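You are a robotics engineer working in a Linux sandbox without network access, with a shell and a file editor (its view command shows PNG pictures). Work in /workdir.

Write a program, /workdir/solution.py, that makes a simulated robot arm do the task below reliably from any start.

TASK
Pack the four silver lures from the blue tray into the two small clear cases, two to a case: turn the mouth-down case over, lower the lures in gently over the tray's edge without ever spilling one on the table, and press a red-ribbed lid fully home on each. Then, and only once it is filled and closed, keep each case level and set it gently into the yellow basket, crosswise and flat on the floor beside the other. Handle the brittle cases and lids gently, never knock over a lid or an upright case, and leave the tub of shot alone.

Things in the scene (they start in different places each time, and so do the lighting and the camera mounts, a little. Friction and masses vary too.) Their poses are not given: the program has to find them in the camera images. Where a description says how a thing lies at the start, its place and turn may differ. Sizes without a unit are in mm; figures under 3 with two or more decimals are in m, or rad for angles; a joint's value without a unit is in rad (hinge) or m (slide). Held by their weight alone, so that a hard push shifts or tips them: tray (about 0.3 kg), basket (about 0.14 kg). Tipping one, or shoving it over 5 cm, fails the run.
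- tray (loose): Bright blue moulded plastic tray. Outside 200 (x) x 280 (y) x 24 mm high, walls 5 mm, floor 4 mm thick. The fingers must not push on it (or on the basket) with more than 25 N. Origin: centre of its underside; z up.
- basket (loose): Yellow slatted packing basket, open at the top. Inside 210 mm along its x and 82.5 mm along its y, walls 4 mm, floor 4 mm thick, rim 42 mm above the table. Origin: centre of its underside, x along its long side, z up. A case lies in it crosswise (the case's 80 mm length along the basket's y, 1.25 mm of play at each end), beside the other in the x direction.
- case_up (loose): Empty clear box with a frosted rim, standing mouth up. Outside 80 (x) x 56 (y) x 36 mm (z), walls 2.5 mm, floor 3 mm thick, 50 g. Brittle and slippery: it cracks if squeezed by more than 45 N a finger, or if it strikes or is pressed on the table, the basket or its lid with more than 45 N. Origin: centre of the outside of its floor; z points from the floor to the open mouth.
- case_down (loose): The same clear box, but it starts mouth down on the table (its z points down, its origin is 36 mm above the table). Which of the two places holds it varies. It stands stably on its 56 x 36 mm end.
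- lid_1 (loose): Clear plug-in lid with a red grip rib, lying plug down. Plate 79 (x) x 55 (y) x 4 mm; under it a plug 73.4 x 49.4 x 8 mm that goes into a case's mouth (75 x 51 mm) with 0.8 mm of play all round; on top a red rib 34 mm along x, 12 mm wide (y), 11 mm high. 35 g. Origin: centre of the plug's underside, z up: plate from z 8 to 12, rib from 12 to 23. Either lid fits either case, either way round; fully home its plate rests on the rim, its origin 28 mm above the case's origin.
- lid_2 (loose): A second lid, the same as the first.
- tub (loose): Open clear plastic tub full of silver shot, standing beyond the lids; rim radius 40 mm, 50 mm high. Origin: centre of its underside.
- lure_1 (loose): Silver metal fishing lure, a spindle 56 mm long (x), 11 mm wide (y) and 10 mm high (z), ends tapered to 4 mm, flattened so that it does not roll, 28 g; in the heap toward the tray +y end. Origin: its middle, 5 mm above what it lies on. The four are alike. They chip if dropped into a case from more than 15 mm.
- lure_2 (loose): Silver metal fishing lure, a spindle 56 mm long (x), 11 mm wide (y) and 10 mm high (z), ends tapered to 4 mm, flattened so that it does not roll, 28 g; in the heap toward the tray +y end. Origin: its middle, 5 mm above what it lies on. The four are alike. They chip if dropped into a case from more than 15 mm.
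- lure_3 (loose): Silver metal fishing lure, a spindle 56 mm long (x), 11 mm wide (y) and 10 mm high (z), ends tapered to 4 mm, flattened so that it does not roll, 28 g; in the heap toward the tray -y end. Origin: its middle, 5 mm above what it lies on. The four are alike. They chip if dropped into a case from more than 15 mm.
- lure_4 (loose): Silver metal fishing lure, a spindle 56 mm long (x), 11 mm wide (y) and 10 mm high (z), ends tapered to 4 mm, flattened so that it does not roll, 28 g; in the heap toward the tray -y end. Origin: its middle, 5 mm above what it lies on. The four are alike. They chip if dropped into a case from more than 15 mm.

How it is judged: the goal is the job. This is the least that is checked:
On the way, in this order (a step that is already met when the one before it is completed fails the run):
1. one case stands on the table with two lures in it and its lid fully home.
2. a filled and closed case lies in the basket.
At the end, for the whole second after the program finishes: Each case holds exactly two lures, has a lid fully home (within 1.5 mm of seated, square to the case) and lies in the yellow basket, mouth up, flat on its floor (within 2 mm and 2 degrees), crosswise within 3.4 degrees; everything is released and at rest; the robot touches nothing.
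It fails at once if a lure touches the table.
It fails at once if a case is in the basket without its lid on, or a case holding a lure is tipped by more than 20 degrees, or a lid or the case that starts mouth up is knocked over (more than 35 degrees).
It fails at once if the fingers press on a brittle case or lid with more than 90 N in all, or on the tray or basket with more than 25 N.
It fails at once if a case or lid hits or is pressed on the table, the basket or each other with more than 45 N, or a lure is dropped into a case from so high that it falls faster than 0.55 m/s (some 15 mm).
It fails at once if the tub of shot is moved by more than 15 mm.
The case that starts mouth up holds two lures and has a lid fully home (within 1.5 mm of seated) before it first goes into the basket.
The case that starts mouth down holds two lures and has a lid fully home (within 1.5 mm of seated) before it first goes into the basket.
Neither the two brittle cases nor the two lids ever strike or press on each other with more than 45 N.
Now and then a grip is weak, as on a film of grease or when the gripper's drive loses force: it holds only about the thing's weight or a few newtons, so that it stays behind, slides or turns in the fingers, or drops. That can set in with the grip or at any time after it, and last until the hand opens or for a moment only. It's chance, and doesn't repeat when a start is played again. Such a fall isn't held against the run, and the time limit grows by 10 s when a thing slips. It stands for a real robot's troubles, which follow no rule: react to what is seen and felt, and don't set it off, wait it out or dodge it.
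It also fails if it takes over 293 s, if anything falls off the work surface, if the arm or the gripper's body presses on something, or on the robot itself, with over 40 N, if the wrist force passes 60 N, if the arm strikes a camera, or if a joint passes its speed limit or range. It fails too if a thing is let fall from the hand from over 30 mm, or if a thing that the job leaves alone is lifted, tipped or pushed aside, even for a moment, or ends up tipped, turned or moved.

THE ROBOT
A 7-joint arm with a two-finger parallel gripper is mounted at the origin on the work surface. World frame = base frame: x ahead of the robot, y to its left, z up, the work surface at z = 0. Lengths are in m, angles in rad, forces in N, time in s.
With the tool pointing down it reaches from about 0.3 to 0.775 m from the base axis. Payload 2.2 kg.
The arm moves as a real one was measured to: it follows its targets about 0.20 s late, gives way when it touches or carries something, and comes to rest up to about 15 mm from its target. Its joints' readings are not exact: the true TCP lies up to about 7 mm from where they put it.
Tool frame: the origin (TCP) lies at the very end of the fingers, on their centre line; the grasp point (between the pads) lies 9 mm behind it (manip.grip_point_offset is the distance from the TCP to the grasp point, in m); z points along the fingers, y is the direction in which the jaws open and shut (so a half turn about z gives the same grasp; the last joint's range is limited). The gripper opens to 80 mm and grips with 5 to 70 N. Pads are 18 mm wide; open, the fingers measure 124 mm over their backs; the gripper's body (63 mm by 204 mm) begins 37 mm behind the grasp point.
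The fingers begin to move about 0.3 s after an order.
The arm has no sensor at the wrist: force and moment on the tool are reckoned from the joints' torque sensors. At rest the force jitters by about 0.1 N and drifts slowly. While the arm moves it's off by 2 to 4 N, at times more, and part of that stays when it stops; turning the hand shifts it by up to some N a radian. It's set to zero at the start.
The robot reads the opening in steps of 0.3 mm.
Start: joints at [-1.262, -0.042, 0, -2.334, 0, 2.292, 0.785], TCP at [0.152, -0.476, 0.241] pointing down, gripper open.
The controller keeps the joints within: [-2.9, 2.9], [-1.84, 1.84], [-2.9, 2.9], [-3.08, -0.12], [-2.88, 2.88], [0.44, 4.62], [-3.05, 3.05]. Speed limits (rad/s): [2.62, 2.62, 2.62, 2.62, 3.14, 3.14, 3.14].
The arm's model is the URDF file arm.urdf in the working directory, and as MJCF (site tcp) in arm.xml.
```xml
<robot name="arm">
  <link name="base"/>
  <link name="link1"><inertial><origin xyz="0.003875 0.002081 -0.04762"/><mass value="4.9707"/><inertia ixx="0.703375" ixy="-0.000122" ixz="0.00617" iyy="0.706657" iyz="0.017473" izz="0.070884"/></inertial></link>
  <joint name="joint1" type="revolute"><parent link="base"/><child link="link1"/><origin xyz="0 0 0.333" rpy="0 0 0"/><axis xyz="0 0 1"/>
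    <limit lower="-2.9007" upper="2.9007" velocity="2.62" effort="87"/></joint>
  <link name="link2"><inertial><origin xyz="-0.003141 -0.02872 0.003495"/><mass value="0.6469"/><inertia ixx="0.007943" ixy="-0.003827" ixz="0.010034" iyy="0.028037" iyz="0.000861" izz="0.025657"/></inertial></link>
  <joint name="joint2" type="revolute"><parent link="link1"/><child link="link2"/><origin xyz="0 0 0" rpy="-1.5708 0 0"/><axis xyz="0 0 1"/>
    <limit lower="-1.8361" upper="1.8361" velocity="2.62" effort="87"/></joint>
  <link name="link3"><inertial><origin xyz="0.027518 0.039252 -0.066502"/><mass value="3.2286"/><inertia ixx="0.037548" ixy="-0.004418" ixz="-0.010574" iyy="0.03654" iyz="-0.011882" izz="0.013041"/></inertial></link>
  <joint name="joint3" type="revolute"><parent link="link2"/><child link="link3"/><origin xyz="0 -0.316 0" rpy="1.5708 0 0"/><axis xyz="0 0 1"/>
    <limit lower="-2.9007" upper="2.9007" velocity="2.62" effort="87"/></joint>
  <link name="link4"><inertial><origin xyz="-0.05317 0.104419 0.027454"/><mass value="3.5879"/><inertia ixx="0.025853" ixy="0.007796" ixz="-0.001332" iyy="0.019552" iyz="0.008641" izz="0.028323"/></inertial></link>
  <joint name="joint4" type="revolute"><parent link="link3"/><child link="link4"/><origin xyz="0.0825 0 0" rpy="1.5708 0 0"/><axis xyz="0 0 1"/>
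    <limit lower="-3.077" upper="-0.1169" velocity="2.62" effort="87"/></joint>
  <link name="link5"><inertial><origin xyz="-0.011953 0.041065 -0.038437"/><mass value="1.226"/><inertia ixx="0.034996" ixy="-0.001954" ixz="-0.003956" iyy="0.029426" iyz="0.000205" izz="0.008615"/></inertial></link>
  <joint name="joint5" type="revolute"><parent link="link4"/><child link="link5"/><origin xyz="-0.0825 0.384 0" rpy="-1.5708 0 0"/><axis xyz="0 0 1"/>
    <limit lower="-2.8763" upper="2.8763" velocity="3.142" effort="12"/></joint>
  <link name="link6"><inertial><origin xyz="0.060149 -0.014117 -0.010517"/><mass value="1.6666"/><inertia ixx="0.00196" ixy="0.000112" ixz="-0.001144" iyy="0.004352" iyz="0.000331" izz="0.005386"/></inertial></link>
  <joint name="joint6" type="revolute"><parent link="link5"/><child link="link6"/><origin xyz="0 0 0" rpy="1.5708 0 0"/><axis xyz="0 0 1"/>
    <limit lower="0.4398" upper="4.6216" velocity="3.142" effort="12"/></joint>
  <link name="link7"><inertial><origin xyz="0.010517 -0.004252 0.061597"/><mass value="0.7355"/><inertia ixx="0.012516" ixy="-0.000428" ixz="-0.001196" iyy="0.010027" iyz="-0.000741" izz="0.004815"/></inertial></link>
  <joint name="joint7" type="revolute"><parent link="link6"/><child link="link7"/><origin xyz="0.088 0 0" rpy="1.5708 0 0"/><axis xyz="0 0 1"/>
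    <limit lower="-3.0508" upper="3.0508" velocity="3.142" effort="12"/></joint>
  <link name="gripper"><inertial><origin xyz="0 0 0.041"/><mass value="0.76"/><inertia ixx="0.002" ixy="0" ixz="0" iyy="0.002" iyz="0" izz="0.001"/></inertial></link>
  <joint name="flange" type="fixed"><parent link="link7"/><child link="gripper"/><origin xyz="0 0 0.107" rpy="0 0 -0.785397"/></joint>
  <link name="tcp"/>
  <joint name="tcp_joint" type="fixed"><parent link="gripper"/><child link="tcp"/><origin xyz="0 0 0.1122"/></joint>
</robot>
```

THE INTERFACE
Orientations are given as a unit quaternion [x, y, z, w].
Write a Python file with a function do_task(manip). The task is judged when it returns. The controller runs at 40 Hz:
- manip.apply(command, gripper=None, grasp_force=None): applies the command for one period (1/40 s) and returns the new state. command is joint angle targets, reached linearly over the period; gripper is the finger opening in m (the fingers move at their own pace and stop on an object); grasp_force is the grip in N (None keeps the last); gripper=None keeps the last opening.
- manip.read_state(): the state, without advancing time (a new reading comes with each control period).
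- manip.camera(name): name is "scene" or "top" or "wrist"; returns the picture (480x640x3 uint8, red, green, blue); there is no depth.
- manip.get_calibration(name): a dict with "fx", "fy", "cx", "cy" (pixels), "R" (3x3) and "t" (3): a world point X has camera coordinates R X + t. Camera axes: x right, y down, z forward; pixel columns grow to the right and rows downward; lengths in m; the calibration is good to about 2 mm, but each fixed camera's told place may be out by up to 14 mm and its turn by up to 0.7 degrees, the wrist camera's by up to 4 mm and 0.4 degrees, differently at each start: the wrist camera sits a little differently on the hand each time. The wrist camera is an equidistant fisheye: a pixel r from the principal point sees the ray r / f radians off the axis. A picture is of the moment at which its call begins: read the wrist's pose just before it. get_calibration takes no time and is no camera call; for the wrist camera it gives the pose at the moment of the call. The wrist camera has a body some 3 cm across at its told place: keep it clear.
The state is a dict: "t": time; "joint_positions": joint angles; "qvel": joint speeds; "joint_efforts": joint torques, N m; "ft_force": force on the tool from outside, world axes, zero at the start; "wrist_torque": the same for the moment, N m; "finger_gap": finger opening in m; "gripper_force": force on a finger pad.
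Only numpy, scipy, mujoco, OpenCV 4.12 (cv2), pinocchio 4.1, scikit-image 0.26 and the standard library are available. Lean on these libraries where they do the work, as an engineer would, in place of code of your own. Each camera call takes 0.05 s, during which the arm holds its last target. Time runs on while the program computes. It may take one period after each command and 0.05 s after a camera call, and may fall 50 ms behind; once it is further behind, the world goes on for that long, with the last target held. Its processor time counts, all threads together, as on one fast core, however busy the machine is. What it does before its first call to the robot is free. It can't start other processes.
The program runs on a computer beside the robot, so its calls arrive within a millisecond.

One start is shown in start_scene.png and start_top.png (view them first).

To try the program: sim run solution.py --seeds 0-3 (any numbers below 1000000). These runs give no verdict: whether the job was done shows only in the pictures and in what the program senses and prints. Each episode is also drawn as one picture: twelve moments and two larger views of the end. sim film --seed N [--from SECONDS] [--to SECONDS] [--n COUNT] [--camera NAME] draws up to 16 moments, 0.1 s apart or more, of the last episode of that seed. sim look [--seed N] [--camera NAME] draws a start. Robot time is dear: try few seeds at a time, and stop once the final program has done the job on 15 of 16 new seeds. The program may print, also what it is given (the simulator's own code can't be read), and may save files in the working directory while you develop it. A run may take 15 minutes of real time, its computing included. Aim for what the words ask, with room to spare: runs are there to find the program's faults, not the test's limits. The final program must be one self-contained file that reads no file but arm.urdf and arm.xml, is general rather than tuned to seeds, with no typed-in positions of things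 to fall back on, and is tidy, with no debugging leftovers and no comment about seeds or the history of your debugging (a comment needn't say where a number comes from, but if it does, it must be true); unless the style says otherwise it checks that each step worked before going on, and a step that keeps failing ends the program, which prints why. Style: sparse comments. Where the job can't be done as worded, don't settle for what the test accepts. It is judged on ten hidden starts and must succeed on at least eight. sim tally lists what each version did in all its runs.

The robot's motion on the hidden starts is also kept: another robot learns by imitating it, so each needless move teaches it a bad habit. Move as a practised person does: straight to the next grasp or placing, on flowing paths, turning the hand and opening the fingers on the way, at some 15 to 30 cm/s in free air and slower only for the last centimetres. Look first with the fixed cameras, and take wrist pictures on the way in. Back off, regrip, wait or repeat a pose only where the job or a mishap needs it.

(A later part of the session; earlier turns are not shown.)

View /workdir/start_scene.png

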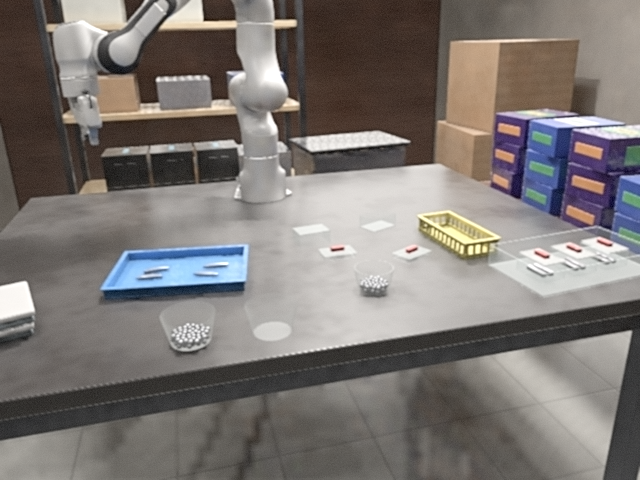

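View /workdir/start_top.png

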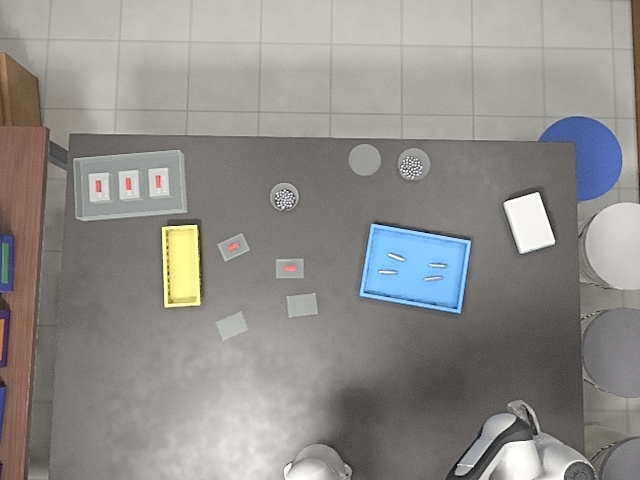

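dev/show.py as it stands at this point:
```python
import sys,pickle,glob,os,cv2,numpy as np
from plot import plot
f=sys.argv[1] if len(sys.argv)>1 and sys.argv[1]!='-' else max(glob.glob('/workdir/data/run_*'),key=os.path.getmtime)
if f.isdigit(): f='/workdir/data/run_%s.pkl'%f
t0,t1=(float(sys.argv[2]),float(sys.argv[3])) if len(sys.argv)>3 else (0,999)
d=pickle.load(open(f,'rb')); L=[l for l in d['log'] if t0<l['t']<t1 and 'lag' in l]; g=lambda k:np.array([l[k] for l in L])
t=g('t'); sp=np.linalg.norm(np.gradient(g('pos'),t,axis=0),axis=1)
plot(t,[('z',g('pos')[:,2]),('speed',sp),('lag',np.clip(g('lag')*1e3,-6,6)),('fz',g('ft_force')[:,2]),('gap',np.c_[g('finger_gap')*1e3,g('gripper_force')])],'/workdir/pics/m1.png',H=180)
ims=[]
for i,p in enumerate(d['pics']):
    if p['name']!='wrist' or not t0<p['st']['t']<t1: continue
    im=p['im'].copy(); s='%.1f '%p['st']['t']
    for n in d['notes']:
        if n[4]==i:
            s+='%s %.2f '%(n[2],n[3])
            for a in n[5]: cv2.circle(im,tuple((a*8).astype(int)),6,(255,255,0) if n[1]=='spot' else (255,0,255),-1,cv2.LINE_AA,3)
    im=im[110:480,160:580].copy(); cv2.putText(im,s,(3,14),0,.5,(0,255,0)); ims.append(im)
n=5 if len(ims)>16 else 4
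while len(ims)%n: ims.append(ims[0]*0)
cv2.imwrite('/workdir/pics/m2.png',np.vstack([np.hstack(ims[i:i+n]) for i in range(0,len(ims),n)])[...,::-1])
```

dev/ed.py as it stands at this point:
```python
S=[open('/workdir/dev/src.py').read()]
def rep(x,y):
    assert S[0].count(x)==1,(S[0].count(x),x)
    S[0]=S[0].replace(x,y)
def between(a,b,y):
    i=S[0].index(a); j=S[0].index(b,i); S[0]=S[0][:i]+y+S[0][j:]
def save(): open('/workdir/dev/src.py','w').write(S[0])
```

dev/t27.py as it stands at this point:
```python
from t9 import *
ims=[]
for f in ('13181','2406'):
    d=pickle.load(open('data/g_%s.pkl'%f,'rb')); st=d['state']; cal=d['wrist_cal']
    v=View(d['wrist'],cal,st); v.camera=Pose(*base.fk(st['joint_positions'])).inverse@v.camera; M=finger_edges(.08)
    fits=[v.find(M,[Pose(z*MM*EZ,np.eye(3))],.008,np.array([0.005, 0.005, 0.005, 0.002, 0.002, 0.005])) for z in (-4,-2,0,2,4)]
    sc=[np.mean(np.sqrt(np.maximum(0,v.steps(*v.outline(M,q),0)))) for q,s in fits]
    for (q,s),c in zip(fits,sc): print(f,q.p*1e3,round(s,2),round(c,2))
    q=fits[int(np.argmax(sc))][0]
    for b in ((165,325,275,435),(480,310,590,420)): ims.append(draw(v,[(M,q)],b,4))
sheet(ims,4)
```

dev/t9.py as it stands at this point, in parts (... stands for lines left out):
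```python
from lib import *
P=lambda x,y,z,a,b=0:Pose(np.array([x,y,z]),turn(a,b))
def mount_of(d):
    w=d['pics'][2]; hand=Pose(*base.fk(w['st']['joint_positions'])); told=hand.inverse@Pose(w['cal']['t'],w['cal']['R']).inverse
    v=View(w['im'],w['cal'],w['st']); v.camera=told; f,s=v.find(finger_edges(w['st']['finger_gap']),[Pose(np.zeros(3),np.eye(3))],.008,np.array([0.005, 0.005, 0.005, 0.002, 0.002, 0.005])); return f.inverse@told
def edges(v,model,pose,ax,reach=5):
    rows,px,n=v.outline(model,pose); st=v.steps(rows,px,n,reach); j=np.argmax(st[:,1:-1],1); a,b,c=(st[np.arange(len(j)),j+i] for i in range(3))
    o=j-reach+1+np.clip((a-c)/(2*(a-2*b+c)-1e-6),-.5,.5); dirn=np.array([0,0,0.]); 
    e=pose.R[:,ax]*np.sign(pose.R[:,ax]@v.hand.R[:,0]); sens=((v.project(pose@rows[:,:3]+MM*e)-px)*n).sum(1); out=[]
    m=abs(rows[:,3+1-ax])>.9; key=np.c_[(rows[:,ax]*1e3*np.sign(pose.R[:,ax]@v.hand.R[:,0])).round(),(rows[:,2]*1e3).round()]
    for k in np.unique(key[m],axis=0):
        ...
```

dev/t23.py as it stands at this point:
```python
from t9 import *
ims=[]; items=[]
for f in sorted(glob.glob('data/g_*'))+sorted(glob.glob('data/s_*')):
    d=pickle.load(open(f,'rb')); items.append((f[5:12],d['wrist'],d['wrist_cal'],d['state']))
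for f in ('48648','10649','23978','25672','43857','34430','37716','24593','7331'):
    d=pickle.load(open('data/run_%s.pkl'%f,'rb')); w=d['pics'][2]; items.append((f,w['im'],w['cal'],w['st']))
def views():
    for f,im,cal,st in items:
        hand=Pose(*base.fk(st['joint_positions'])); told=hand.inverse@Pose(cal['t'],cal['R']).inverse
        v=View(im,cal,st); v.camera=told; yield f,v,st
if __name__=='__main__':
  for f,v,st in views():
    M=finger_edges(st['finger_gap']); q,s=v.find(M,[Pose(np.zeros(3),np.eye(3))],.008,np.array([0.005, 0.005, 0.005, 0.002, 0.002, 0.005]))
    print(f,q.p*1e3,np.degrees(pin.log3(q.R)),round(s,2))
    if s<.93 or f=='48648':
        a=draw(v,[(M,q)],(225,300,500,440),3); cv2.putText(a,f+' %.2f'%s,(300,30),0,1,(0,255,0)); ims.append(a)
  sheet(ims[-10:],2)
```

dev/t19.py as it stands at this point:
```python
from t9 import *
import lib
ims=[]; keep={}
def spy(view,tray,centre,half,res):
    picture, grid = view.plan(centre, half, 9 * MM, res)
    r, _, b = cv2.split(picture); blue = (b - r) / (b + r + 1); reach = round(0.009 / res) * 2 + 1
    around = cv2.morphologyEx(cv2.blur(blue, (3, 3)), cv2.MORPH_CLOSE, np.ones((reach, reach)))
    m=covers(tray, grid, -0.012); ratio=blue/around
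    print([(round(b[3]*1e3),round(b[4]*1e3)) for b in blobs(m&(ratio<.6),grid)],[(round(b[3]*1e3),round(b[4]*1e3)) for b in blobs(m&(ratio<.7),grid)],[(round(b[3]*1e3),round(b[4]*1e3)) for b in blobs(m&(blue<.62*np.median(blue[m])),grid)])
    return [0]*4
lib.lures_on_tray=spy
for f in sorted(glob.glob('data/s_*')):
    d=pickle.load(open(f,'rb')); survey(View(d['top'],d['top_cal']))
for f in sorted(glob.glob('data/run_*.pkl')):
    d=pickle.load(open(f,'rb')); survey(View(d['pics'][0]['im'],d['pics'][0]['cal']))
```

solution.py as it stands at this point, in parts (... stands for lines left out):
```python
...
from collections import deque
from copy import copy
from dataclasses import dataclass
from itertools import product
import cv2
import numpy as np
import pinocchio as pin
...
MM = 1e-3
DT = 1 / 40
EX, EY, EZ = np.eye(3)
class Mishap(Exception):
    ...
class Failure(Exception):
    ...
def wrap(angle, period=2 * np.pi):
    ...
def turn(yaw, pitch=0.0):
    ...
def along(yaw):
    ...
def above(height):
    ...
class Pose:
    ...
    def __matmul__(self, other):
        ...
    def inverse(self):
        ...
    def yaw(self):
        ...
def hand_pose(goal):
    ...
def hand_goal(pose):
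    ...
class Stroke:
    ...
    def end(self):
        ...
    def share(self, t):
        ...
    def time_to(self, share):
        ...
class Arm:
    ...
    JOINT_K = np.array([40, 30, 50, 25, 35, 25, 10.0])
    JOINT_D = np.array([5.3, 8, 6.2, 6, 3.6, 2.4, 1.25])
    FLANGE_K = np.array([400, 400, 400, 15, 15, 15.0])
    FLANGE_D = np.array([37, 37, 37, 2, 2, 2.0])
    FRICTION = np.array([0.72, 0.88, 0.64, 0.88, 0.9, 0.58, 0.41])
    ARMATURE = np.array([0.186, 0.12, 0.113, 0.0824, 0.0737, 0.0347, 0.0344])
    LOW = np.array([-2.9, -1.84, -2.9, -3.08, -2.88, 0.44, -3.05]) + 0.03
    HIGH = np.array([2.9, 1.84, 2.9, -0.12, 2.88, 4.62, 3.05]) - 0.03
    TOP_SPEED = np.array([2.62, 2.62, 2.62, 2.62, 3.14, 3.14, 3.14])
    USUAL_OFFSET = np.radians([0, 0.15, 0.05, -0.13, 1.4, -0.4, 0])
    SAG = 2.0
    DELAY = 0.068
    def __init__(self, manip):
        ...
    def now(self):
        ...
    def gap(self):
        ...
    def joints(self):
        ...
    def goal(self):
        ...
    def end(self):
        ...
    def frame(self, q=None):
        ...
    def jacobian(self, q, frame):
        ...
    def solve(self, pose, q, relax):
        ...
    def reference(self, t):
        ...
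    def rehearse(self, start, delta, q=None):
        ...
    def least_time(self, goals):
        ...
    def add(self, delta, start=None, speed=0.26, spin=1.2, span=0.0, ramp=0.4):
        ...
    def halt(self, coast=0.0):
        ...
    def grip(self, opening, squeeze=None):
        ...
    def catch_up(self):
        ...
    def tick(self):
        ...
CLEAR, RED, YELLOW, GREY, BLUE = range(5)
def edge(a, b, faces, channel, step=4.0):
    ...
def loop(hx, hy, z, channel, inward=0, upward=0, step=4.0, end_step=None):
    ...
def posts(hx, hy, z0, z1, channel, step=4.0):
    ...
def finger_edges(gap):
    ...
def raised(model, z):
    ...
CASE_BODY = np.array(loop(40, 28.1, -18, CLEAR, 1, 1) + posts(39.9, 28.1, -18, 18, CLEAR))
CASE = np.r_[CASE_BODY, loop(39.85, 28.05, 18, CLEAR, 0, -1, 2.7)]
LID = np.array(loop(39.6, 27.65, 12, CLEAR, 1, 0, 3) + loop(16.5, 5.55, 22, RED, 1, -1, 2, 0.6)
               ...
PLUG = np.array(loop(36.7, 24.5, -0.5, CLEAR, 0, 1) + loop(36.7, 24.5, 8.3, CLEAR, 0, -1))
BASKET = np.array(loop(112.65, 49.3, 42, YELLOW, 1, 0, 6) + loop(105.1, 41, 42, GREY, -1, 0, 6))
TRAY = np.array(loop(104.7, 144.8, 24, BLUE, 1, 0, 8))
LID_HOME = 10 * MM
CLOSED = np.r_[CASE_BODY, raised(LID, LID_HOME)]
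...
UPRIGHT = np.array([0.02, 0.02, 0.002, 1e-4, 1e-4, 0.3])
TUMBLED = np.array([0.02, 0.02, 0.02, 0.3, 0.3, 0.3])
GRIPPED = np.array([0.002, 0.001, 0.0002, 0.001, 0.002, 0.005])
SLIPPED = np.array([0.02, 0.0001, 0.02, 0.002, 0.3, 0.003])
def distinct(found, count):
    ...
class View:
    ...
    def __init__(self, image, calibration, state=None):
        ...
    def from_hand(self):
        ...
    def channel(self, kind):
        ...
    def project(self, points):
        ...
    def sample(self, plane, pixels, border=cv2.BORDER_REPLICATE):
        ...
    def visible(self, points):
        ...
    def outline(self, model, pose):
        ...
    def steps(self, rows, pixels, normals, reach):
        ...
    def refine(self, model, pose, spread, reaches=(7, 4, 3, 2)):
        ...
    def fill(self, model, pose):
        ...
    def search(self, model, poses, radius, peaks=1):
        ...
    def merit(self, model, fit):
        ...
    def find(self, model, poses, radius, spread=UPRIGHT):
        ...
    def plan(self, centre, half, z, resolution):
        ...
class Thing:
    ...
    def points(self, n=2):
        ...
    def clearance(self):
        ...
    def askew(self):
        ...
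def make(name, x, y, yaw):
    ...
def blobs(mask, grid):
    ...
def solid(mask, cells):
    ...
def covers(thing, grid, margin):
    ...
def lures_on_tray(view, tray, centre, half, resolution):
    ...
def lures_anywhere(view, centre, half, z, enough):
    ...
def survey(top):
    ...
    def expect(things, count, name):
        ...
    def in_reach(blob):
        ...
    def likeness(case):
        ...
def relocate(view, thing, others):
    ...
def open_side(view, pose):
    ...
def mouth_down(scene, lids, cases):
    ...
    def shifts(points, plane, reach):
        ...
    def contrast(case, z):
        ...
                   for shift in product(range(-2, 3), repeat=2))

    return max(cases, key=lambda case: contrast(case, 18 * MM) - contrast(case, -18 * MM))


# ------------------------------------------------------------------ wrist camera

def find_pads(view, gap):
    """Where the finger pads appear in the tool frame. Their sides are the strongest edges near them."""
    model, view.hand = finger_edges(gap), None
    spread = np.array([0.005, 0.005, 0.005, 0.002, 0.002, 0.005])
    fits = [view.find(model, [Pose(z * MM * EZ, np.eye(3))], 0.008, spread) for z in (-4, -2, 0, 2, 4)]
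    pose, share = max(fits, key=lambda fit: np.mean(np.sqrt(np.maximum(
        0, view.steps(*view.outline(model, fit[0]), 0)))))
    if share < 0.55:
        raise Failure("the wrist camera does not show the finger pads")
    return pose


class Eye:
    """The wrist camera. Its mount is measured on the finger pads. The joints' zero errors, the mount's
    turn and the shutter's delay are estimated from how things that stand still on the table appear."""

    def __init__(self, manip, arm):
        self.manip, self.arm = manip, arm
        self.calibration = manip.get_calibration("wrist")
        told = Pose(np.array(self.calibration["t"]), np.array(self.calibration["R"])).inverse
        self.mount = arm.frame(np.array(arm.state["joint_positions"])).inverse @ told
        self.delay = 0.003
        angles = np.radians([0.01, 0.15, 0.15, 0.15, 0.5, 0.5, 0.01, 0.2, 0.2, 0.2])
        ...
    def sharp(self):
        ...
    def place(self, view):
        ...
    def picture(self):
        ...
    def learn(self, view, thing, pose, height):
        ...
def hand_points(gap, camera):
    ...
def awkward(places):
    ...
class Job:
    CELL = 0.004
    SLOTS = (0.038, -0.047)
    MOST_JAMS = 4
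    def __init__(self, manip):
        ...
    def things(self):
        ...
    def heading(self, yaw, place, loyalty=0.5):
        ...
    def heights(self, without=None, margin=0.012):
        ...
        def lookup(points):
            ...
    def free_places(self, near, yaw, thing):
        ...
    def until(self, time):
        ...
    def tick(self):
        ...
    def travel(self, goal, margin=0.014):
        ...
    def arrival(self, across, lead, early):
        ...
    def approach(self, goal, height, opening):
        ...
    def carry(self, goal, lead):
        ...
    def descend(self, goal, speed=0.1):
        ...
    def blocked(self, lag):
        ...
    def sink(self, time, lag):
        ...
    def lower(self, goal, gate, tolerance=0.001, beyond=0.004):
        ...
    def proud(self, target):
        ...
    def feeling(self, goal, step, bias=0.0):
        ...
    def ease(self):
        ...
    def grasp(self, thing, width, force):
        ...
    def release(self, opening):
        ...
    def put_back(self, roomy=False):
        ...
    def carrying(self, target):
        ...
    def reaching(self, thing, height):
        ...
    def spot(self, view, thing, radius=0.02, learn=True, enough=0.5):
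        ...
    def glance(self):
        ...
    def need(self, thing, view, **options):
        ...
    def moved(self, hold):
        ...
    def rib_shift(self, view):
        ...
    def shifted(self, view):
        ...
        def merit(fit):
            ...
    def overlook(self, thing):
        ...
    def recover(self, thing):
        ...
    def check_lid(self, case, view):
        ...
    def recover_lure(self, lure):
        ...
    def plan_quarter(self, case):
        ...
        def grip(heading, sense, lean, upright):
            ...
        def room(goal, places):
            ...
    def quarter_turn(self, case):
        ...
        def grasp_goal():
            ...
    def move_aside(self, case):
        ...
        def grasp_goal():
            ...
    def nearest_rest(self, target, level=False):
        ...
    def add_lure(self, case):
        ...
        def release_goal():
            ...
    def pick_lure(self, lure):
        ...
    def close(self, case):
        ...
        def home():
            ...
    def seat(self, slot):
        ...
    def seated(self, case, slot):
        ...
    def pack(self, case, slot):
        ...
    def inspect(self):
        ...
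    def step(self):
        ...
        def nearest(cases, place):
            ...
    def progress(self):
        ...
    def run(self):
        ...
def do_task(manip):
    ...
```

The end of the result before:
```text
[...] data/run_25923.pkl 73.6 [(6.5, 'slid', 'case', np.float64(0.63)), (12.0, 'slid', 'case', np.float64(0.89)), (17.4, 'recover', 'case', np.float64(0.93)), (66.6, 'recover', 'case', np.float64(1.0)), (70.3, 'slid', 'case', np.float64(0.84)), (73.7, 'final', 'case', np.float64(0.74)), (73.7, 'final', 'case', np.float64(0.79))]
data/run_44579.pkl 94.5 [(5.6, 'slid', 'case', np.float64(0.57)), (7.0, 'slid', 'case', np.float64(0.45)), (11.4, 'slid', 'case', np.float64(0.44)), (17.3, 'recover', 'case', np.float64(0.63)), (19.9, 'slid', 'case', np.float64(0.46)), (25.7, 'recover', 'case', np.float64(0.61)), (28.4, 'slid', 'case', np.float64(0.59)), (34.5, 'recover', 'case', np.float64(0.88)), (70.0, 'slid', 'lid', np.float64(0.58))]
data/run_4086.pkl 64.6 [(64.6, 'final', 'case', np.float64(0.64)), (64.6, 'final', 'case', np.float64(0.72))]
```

```bash
cd /workdir; python3 dev/show.py 72537 2 27; cp pics/m2.png pics/m3.png; python3 dev/show.py 25923 3 74; cd dev; sed -i "s/for f in ('13181','2406'):/for f in ('44579','72537'):/; s/d=pickle.load(open('data\/g_%s.pkl'%f,'rb')); st=d\['state'\]; cal=d\['wrist_cal'\]/w=pickle.load(open('data\/run_%s.pkl'%f,'rb'))['pics'][2]; st=w['st']; cal=w['cal']; d={'wrist':w['im']}/" t27.py; python3 t27.py
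```

View /workdir/pics/m3.png

View /workdir/pics/m0.png

View /workdir/pics/m1.png

```text
44579 [ 1.39 -2.04 -4.72] 0.87 6.44
44579 [-1.79  1.08 -0.69] 0.85 6.33
44579 [-1.8   1.08 -0.67] 0.84 6.33
44579 [-1.81  1.08 -0.66] 0.84 6.33
44579 [-1.83  1.08 -0.64] 0.84 6.33
72537 [ 3.25  2.58 -1.44] 0.56 4.41
72537 [2.02 3.89 0.22] 0.83 6.43
72537 [2.01 3.88 0.25] 0.83 6.43
72537 [2.   3.88 0.28] 0.83 6.43
72537 [1.99 3.88 0.31] 0.83 6.43
```

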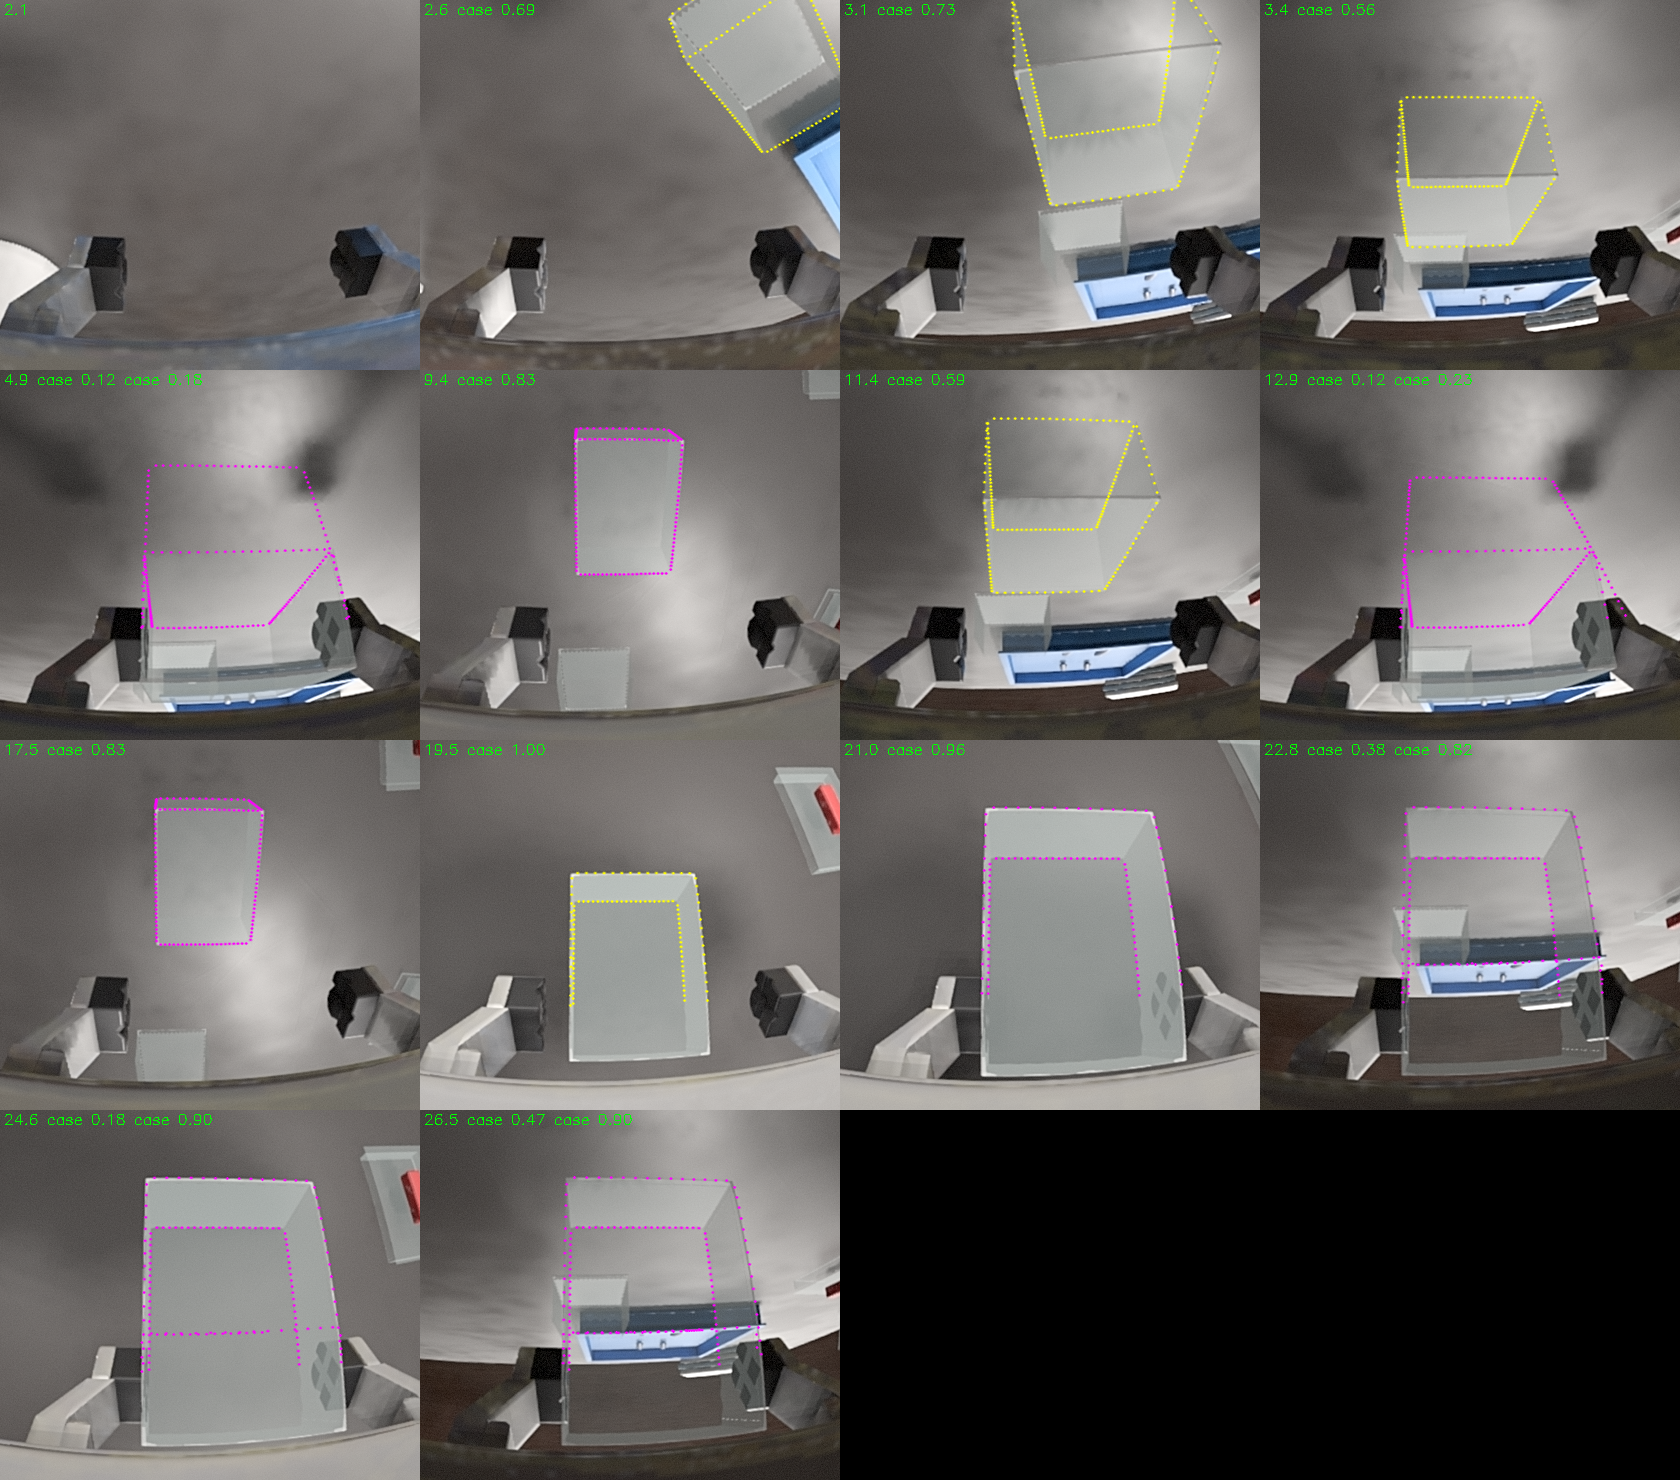

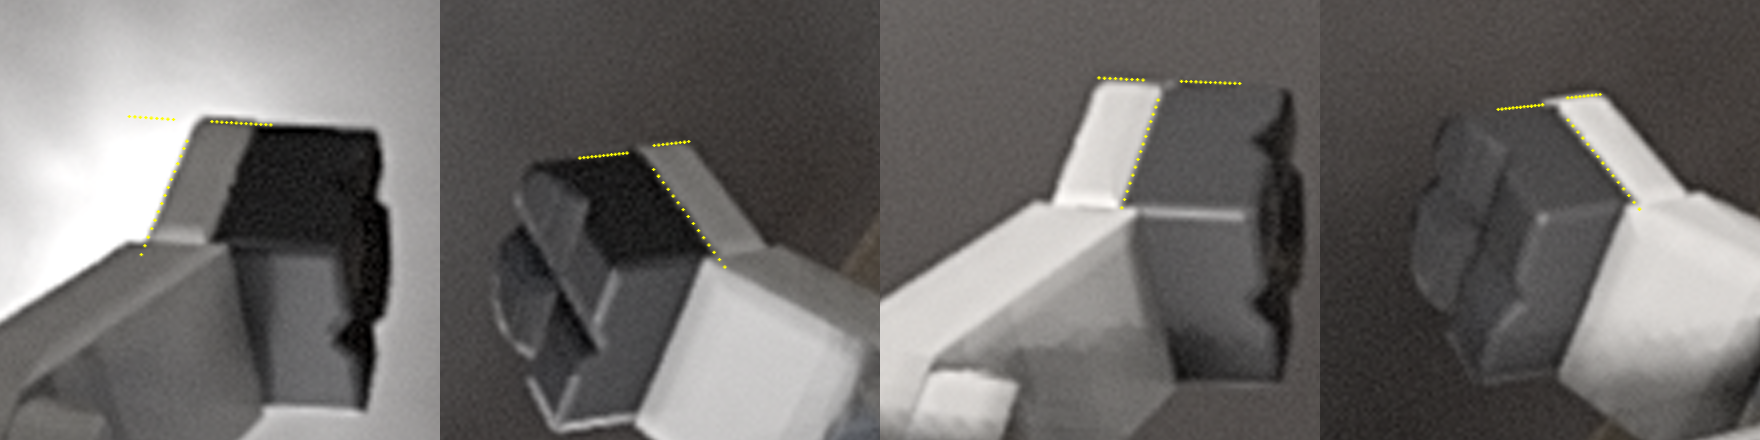

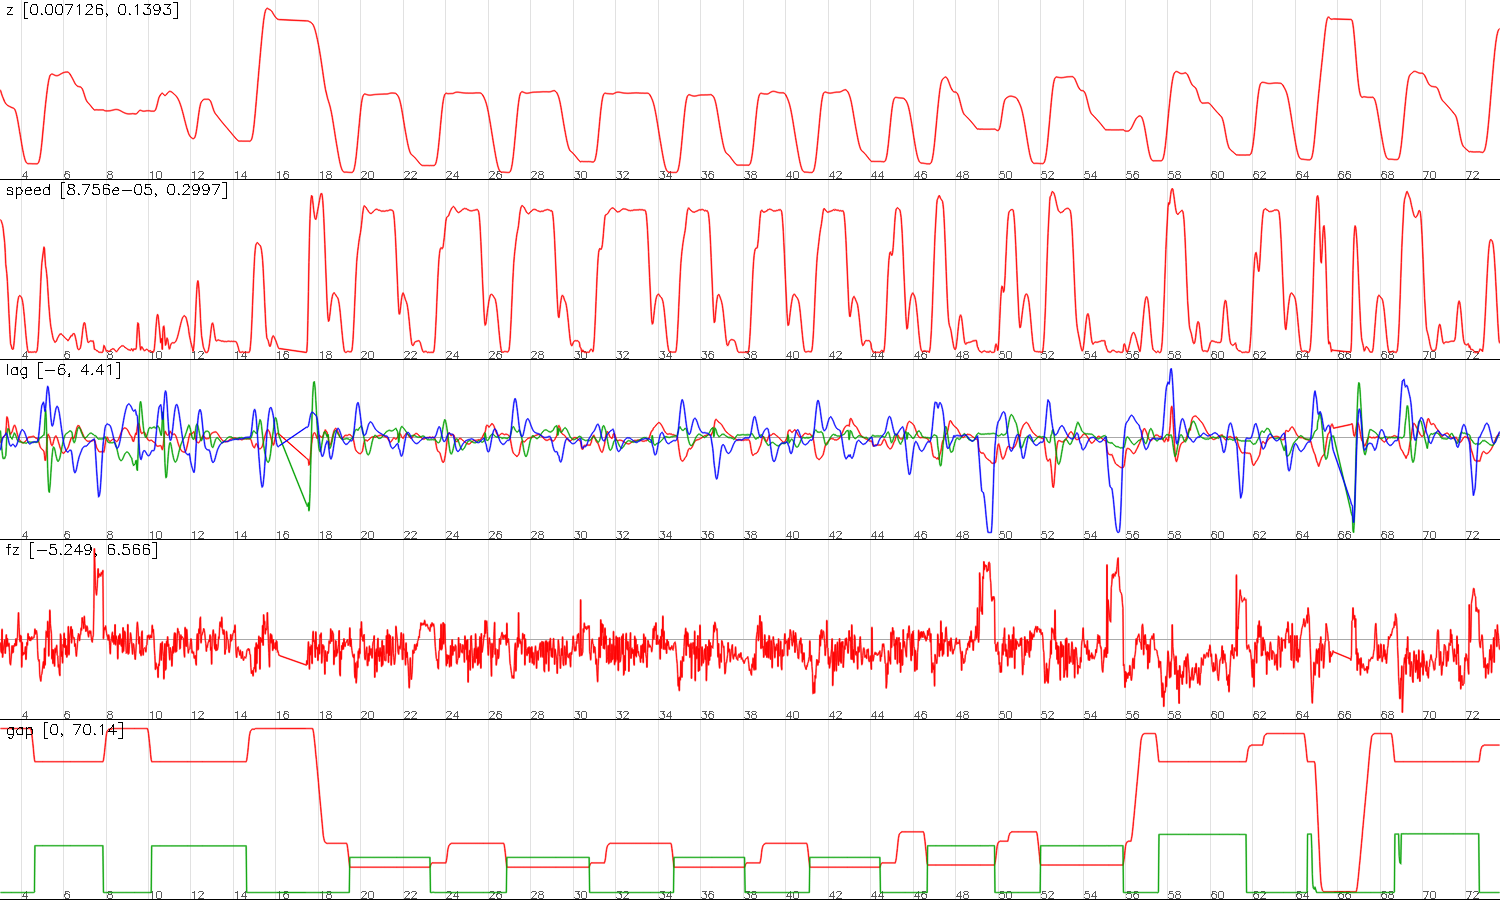

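```bash
cd /workdir/dev; python3 - <<'E'
from ed import *
between("def find_pads(view, gap):","class Eye:",'''def find_pads(view, gap):
    """Where the finger pads appear in the tool frame. Of the fits, the right one has the darkest pads."""
    model, view.hand = finger_edges(gap), None
    spread = np.array([0.005, 0.005, 0.005, 0.002, 0.002, 0.005])
    fits = [view.find(model, [Pose(z * MM * EZ, np.eye(3))], 0.008, spread) for z in (-4, -2, 0, 2, 4)]

    def misfit(fit):
        _, pixels, normals = view.outline(model[abs(model[:, 5]) > 0.9], fit[0])
        pad, finger = (view.sample(view.channel(GREY), (pixels + d * normals)[None]) + 5 for d in (-4, 4))
        return np.mean(np.log(pad) - 0.3 * np.log(finger)) - 0.5 * fit[1]

    pose, share = min(fits, key=misfit)
    if share < 0.4:
        raise Failure("the wrist camera does not show the finger pads")
    return pose


''')
save()
s=open('t9.py').read()
i=s.index('def mount_of'); j=s.index('def edges')
s=s[:i]+"""def mount_of(d):
    w=d['pics'][2]; hand=Pose(*base.fk(w['st']['joint_positions'])); v=View(w['im'],w['cal'],w['st']); v.camera=told=hand.inverse@v.camera
    return find_pads(v,w['st']['finger_gap']).inverse@told
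"""+s[j:]; open('t9.py','w').write(s)
s=open('t23.py').read()
s=s.replace("for f in ('48648','10649','23978','25672','43857','34430','37716','24593','7331'):","for f in [x[9:-4] for x in sorted(glob.glob('data/run_*'))]:"); open('t23.py','w').write(s)
E
cat > t30.py <<'E'
from t23 import *
for f,v,st in views():
    M=finger_edges(.08); sp=np.array([0.005, 0.005, 0.005, 0.002, 0.002, 0.005]); p=find_pads(v,.08)
    fits=[v.find(M,[Pose(z*MM*EZ,np.eye(3))],.008,sp) for z in (-4,-2,0,2,4)]
    def misfit(fit):
        _, pixels, normals = v.outline(M[abs(M[:, 5]) > 0.9], fit[0])
        pad, finger = (v.sample(v.channel(GREY), (pixels + d * normals)[None]) + 5 for d in (-4, 4))
        return np.mean(np.log(pad) - 0.3 * np.log(finger)) - 0.5 * fit[1]
    other=[x for x in fits if np.linalg.norm(x[0].p-p.p)>.001]
    if other: print(f,p.p*1e3,'margin %.2f'%(min(map(misfit,other))-min(map(misfit,fits))),end=' | ')
print()
E
python3 t30.py
cat > t31.py <<'E'
from t9 import *
ims=[]
for f in sorted(glob.glob('data/run_*.pkl'),key=os.path.getmtime)[-22:]:
    d=pickle.load(open(f,'rb')); mt=mount_of(d); k=0
    for n in d['notes']:
        if n[1]!='slid' or n[2]!='case' or n[0]>35 or n[4]>=len(d['pics']) or k>4: continue
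        k+=1; w=d['pics'][n[4]]; v=wv(w['im'],w['cal'],dict(w['st'],joint_positions=w['st']['joint_positions']+Arm.USUAL_OFFSET),mt); h=v.from_hand()
        G=[]
        for a in np.radians(range(0,360,6)):
            for u in (.022,-.022):
                for z in (.003,-.003): R=turn(0,a); G.append(Pose(np.array([0,0,-.009])-R@[u,0,z],R))
        G=[g for g in G if g.p[2]>-.02]
        fits=[h.refine(CASE,Pose(g.p*[1,0,1],g.R),SLIPPED,(5,3,2)) for g in distinct(h.search(CASE,G,.008),14)]
        fits=sorted([(s,q) for q,s in fits],key=lambda x:-x[0]); top=distinct(fits,3); S={id(q):s for s,q in fits}
        print(f[9:14],'%.1f'%n[0],*['[%.0f,%.0f,%.0f° s%.2f f%.2f n%d]'%(q.p[0]*1e3,q.p[2]*1e3,np.degrees(np.arctan2(q.R[0,2],q.R[2,2])),S[id(q)],h.fill(CASE,q),len(h.outline(CASE,q)[0])) for q in top])
        a=draw(h,[(CASE,top[0])],(220,140,540,480),1); cv2.putText(a,f[9:14]+' %.1f'%n[0],(3,14),0,.5,(0,255,0)); ims.append(a)
sheet(ims,6)
E
python3 t31.py
```

View /workdir/pics/m0.png

```text
g_1045. [-1.51  0.    0.79] margin 0.60 | g_11065 [ 2.55  2.38 -2.36] margin 0.32 | g_12301 [ 2.36  2.19 -0.73] margin 0.21 | g_16039 [-1.5  -0.89  0.73] margin 0.68 | g_20450 [-0.95 -1.6  -0.97] margin 0.26 | g_21922 [-0.53 -0.38 -2.5 ] margin 0.28 | g_23063 [-1.86  0.21 -1.78] margin 0.06 | g_23820 [ 0.7   2.14 -1.95] margin 0.21 | g_26909 [ 1.31 -0.76  2.37] margin 0.67 | g_30874 [ 0.96 -0.07  3.05] margin 0.72 | g_3095. [-0.01 -2.02  0.45] margin 0.29 | g_3562. [-2.98 -0.46  0.59] margin 0.60 | g_3620. [-2.36 -0.52 -2.01] margin 0.25 | g_38703 [ 0.36  0.59 -2.43] margin 0.06 | g_39287 [-1.51  0.73  1.17] margin 0.73 | g_39999 [ 0.33  1.49 -1.55] margin 0.16 | g_48544 [ 3.33  0.09 -1.14] margin 0.26 | g_49046 [ 1.15 -0.21  2.38] margin 0.63 | g_49649 [-2.02 -1.75  0.68] margin 0.52 | g_52303 [ 3.   -2.14 -0.32] margin 0.25 | g_54967 [-3.54  0.8  -3.2 ] margin 0.29 | g_8898. [-1.75 -1.02 -2.21] margin 0.29 | g_9210. [-0.19  1.15  0.2 ] margin 0.77 | s_17992 [-1.29 -2.56 -2.12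] margin 0.17 | s_17992 [-3.08  0.46 -0.95] margin 0.61 | s_17992 [ 0.42  0.3  -2.64] margin 0.23 | s_17992 [-1.99  1.46 -2.29] margin 0.23 | s_17992 [0.85 0.21 1.64] margin 0.48 | s_17992 [ 0.32  1.4  -4.2 ] margin 0.31 | s_17992 [2.46 0.92 0.77] margin 0.24 | s_17992 [ 0.22 -0.95 -2.1 ] margin 0.31 | s_17992 [-1.56 -1.62 -1.4 ] margin 0.22 | s_17992 [-2.42 -2.31  0.42] margin 0.64 | s_17992 [ 0.02  1.54 -2.44] margin 0.21 | s_17992 [-2.99  1.01 -0.38] margin 0.73 | 10649 [ 0.86 -0.89  0.  ] margin 0.18 | 11824 [ 0.27  0.22 -2.45] margin 0.09 | 12088 [ 0.21 -0.93 -2.1 ] margin 0.30 | 12805 [ 0.43  0.29 -2.64] margin 0.23 | 15213 [-1.55 -1.61 -1.41] margin 0.22 | 1923 [-0.48 -0.84  0.21] margin 0.69 | 23978 [-2.58  0.28  0.63] margin 0.43 | 25672 [-2.93 -0.69 -2.47] margin 0.29 | 25923 [ 3.48 -2.52 -1.09] margin 0.20 | 26658 [2.45 0.92 0.78] margin 0.24 | 28391 [0.85 0.2  1.63] margin 0.48 | 29549 [ 1.38  0.   -2.32] margin 0.27 | 34430 [ 1.46 -1.94  0.49] margin 0.60 | 36953 [-1.58  0.53 -0.13] margin 0.78 | 37716 [ 2.85 -2.94  0.26] margin 0.18 | 4032 [-7.16  6.64  3.46] margin 0.20 | 40400 [ 1.64 -0.24 -0.07] margin 0.20 | 4086 [ 2.72 -1.09 -0.62] margin 0.15 | 43857 [-1.93  0.45 -3.18] margin 0.31 | 44579 [-1.79  1.08 -0.69] margin 0.51 | 46095 [ 3.14 -2.21 -2.37] margin 0.01 | 48648 [-1.38  0.65  2.21] margin 0.51 | 5039 [-3.08  0.44 -0.94] margin 0.61 | 50764 [-1.29 -2.56 -2.11] margin 0.17 | 72537 [1.99 3.88 0.31] margin 0.55 | 7331 [-0.09  2.28  0.34] margin 0.55 | 7898 [ 0.32  1.41 -4.21] margin 0.31 | 
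37716 6.0 [-19,3,-153° s0.69 f0.63 n28] [-18,4,28° s0.54 f0.54 n83] [-13,10,-136° s0.37 f0.68 n26]
43857 6.4 [-17,5,-147° s0.79 f0.93 n28] [-17,6,35° s0.64 f0.95 n116] [-10,13,-130° s0.53 f0.82 n26]
43857 13.0 [17,7,145° s0.66 f0.75 n67] [9,2,145° s0.57 f0.60 n61] [10,6,115° s0.52 f0.27 n73]
23978 4.9 [-16,3,-137° s0.36 f0.48 n24] [-20,-1,-162° s0.28 f0.39 n30] [-16,-9,-176° s0.16 f0.43 n55]
23978 14.5 [14,8,134° s0.61 f0.82 n69] [-22,2,-143° s0.50 f0.14 n22] [-20,-21,143° s0.48 f0.23 n33]
23978 20.5 [-5,15,60° s0.88 f0.93 n114] [-17,7,-146° s0.85 f1.00 n26] [-22,-1,-167° s0.63 f0.94 n30]
1923. 5.3 [-14,8,38° s0.81 f0.89 n114] [-15,8,-143° s0.69 f0.83 n28] [-11,6,36° s0.57 f0.32 n116]
46095 11.1 [-5,14,61° s0.88 f0.91 n112] [-16,7,-140° s0.79 f0.85 n24] [-22,6,-152° s0.77 f0.82 n26]
48648 5.5 [-25,11,-145° s0.73 f0.96 n22] [-26,-2,-162° s0.58 f0.93 n26] [-19,14,-134° s0.50 f0.96 n22]
13181 6.4 [-20,-17,-34° s0.77 f-0.39 n57] [-20,-19,143° s0.73 f-0.24 n33] [-19,7,-136° s0.70 f-0.08 n22]
2406. 5.2 [-18,4,-151° s0.57 f0.53 n28] [-20,1,-158° s0.48 f0.47 n28] [-13,10,-138° s0.38 f0.36 n26]
2406. 6.4 [-22,7,31° s0.86 f1.00 n114] [-22,6,-151° s0.79 f1.00 n26] [-24,-0,-162° s0.61 f0.97 n28]
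2406. 11.1 [16,9,-45° s0.53 f0.54 n115] [16,11,132° s0.49 f0.47 n73] [-18,8,-126° s0.43 f0.06 n60]
72537 5.1 [-15,6,-140° s0.37 f0.19 n24] [-12,10,-131° s0.32 f0.26 n24] [-16,-5,-154° s0.30 f0.21 n26]
72537 13.1 [-16,6,-141° s0.35 f0.22 n24] [-8,13,-126° s0.32 f0.26 n24] [-12,10,-131° s0.30 f0.22 n24]
72537 23.0 [13,10,132° s0.80 f0.66 n69] [-15,3,-126° s0.77 f0.44 n18] [-31,-16,159° s0.70 f0.08 n46]
72537 24.8 [13,9,-44° s0.83 f0.98 n109] [13,9,135° s0.67 f0.96 n67] [13,4,148° s0.60 f0.74 n63]
72537 26.7 [-23,-21,143° s0.81 f0.15 n29] [13,10,132° s0.79 f0.68 n69] [-36,-8,162° s0.78 f0.08 n45]
25923 6.5 [-18,5,-148° s0.73 f1.00 n26] [-19,-1,-157° s0.65 f1.00 n26] [-17,6,35° s0.63 f1.00 n114]
25923 12.0 [3,17,103° s0.47 f0.08 n79] [14,5,138° s0.38 f0.37 n65] [11,13,91° s0.33 f0.61 n108]
44579 5.6 [-15,-0,27° s0.84 f0.92 n116] [-15,-0,-152° s0.79 f0.90 n28] [-14,-5,12° s0.35 f0.40 n81]
44579 7.0 [-16,-1,-153° s0.74 f0.83 n28] [8,12,99° s0.37 f0.20 n102] [14,10,118° s0.36 f0.18 n75]
44579 11.4 [20,1,145° s0.81 f0.83 n67] [-14,4,-138° s0.66 f0.12 n24] [-10,8,-129° s0.58 f0.12 n24]
44579 19.9 [18,3,146° s0.77 f0.84 n65] [-36,12,-163° s0.72 f-0.08 n23] [-9,11,-125° s0.62 f0.31 n24]
44579 28.4 [18,3,146° s0.73 f0.84 n65] [-37,14,-162° s0.59 f-0.08 n23] [-14,8,-133° s0.49 f0.26 n24]
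```

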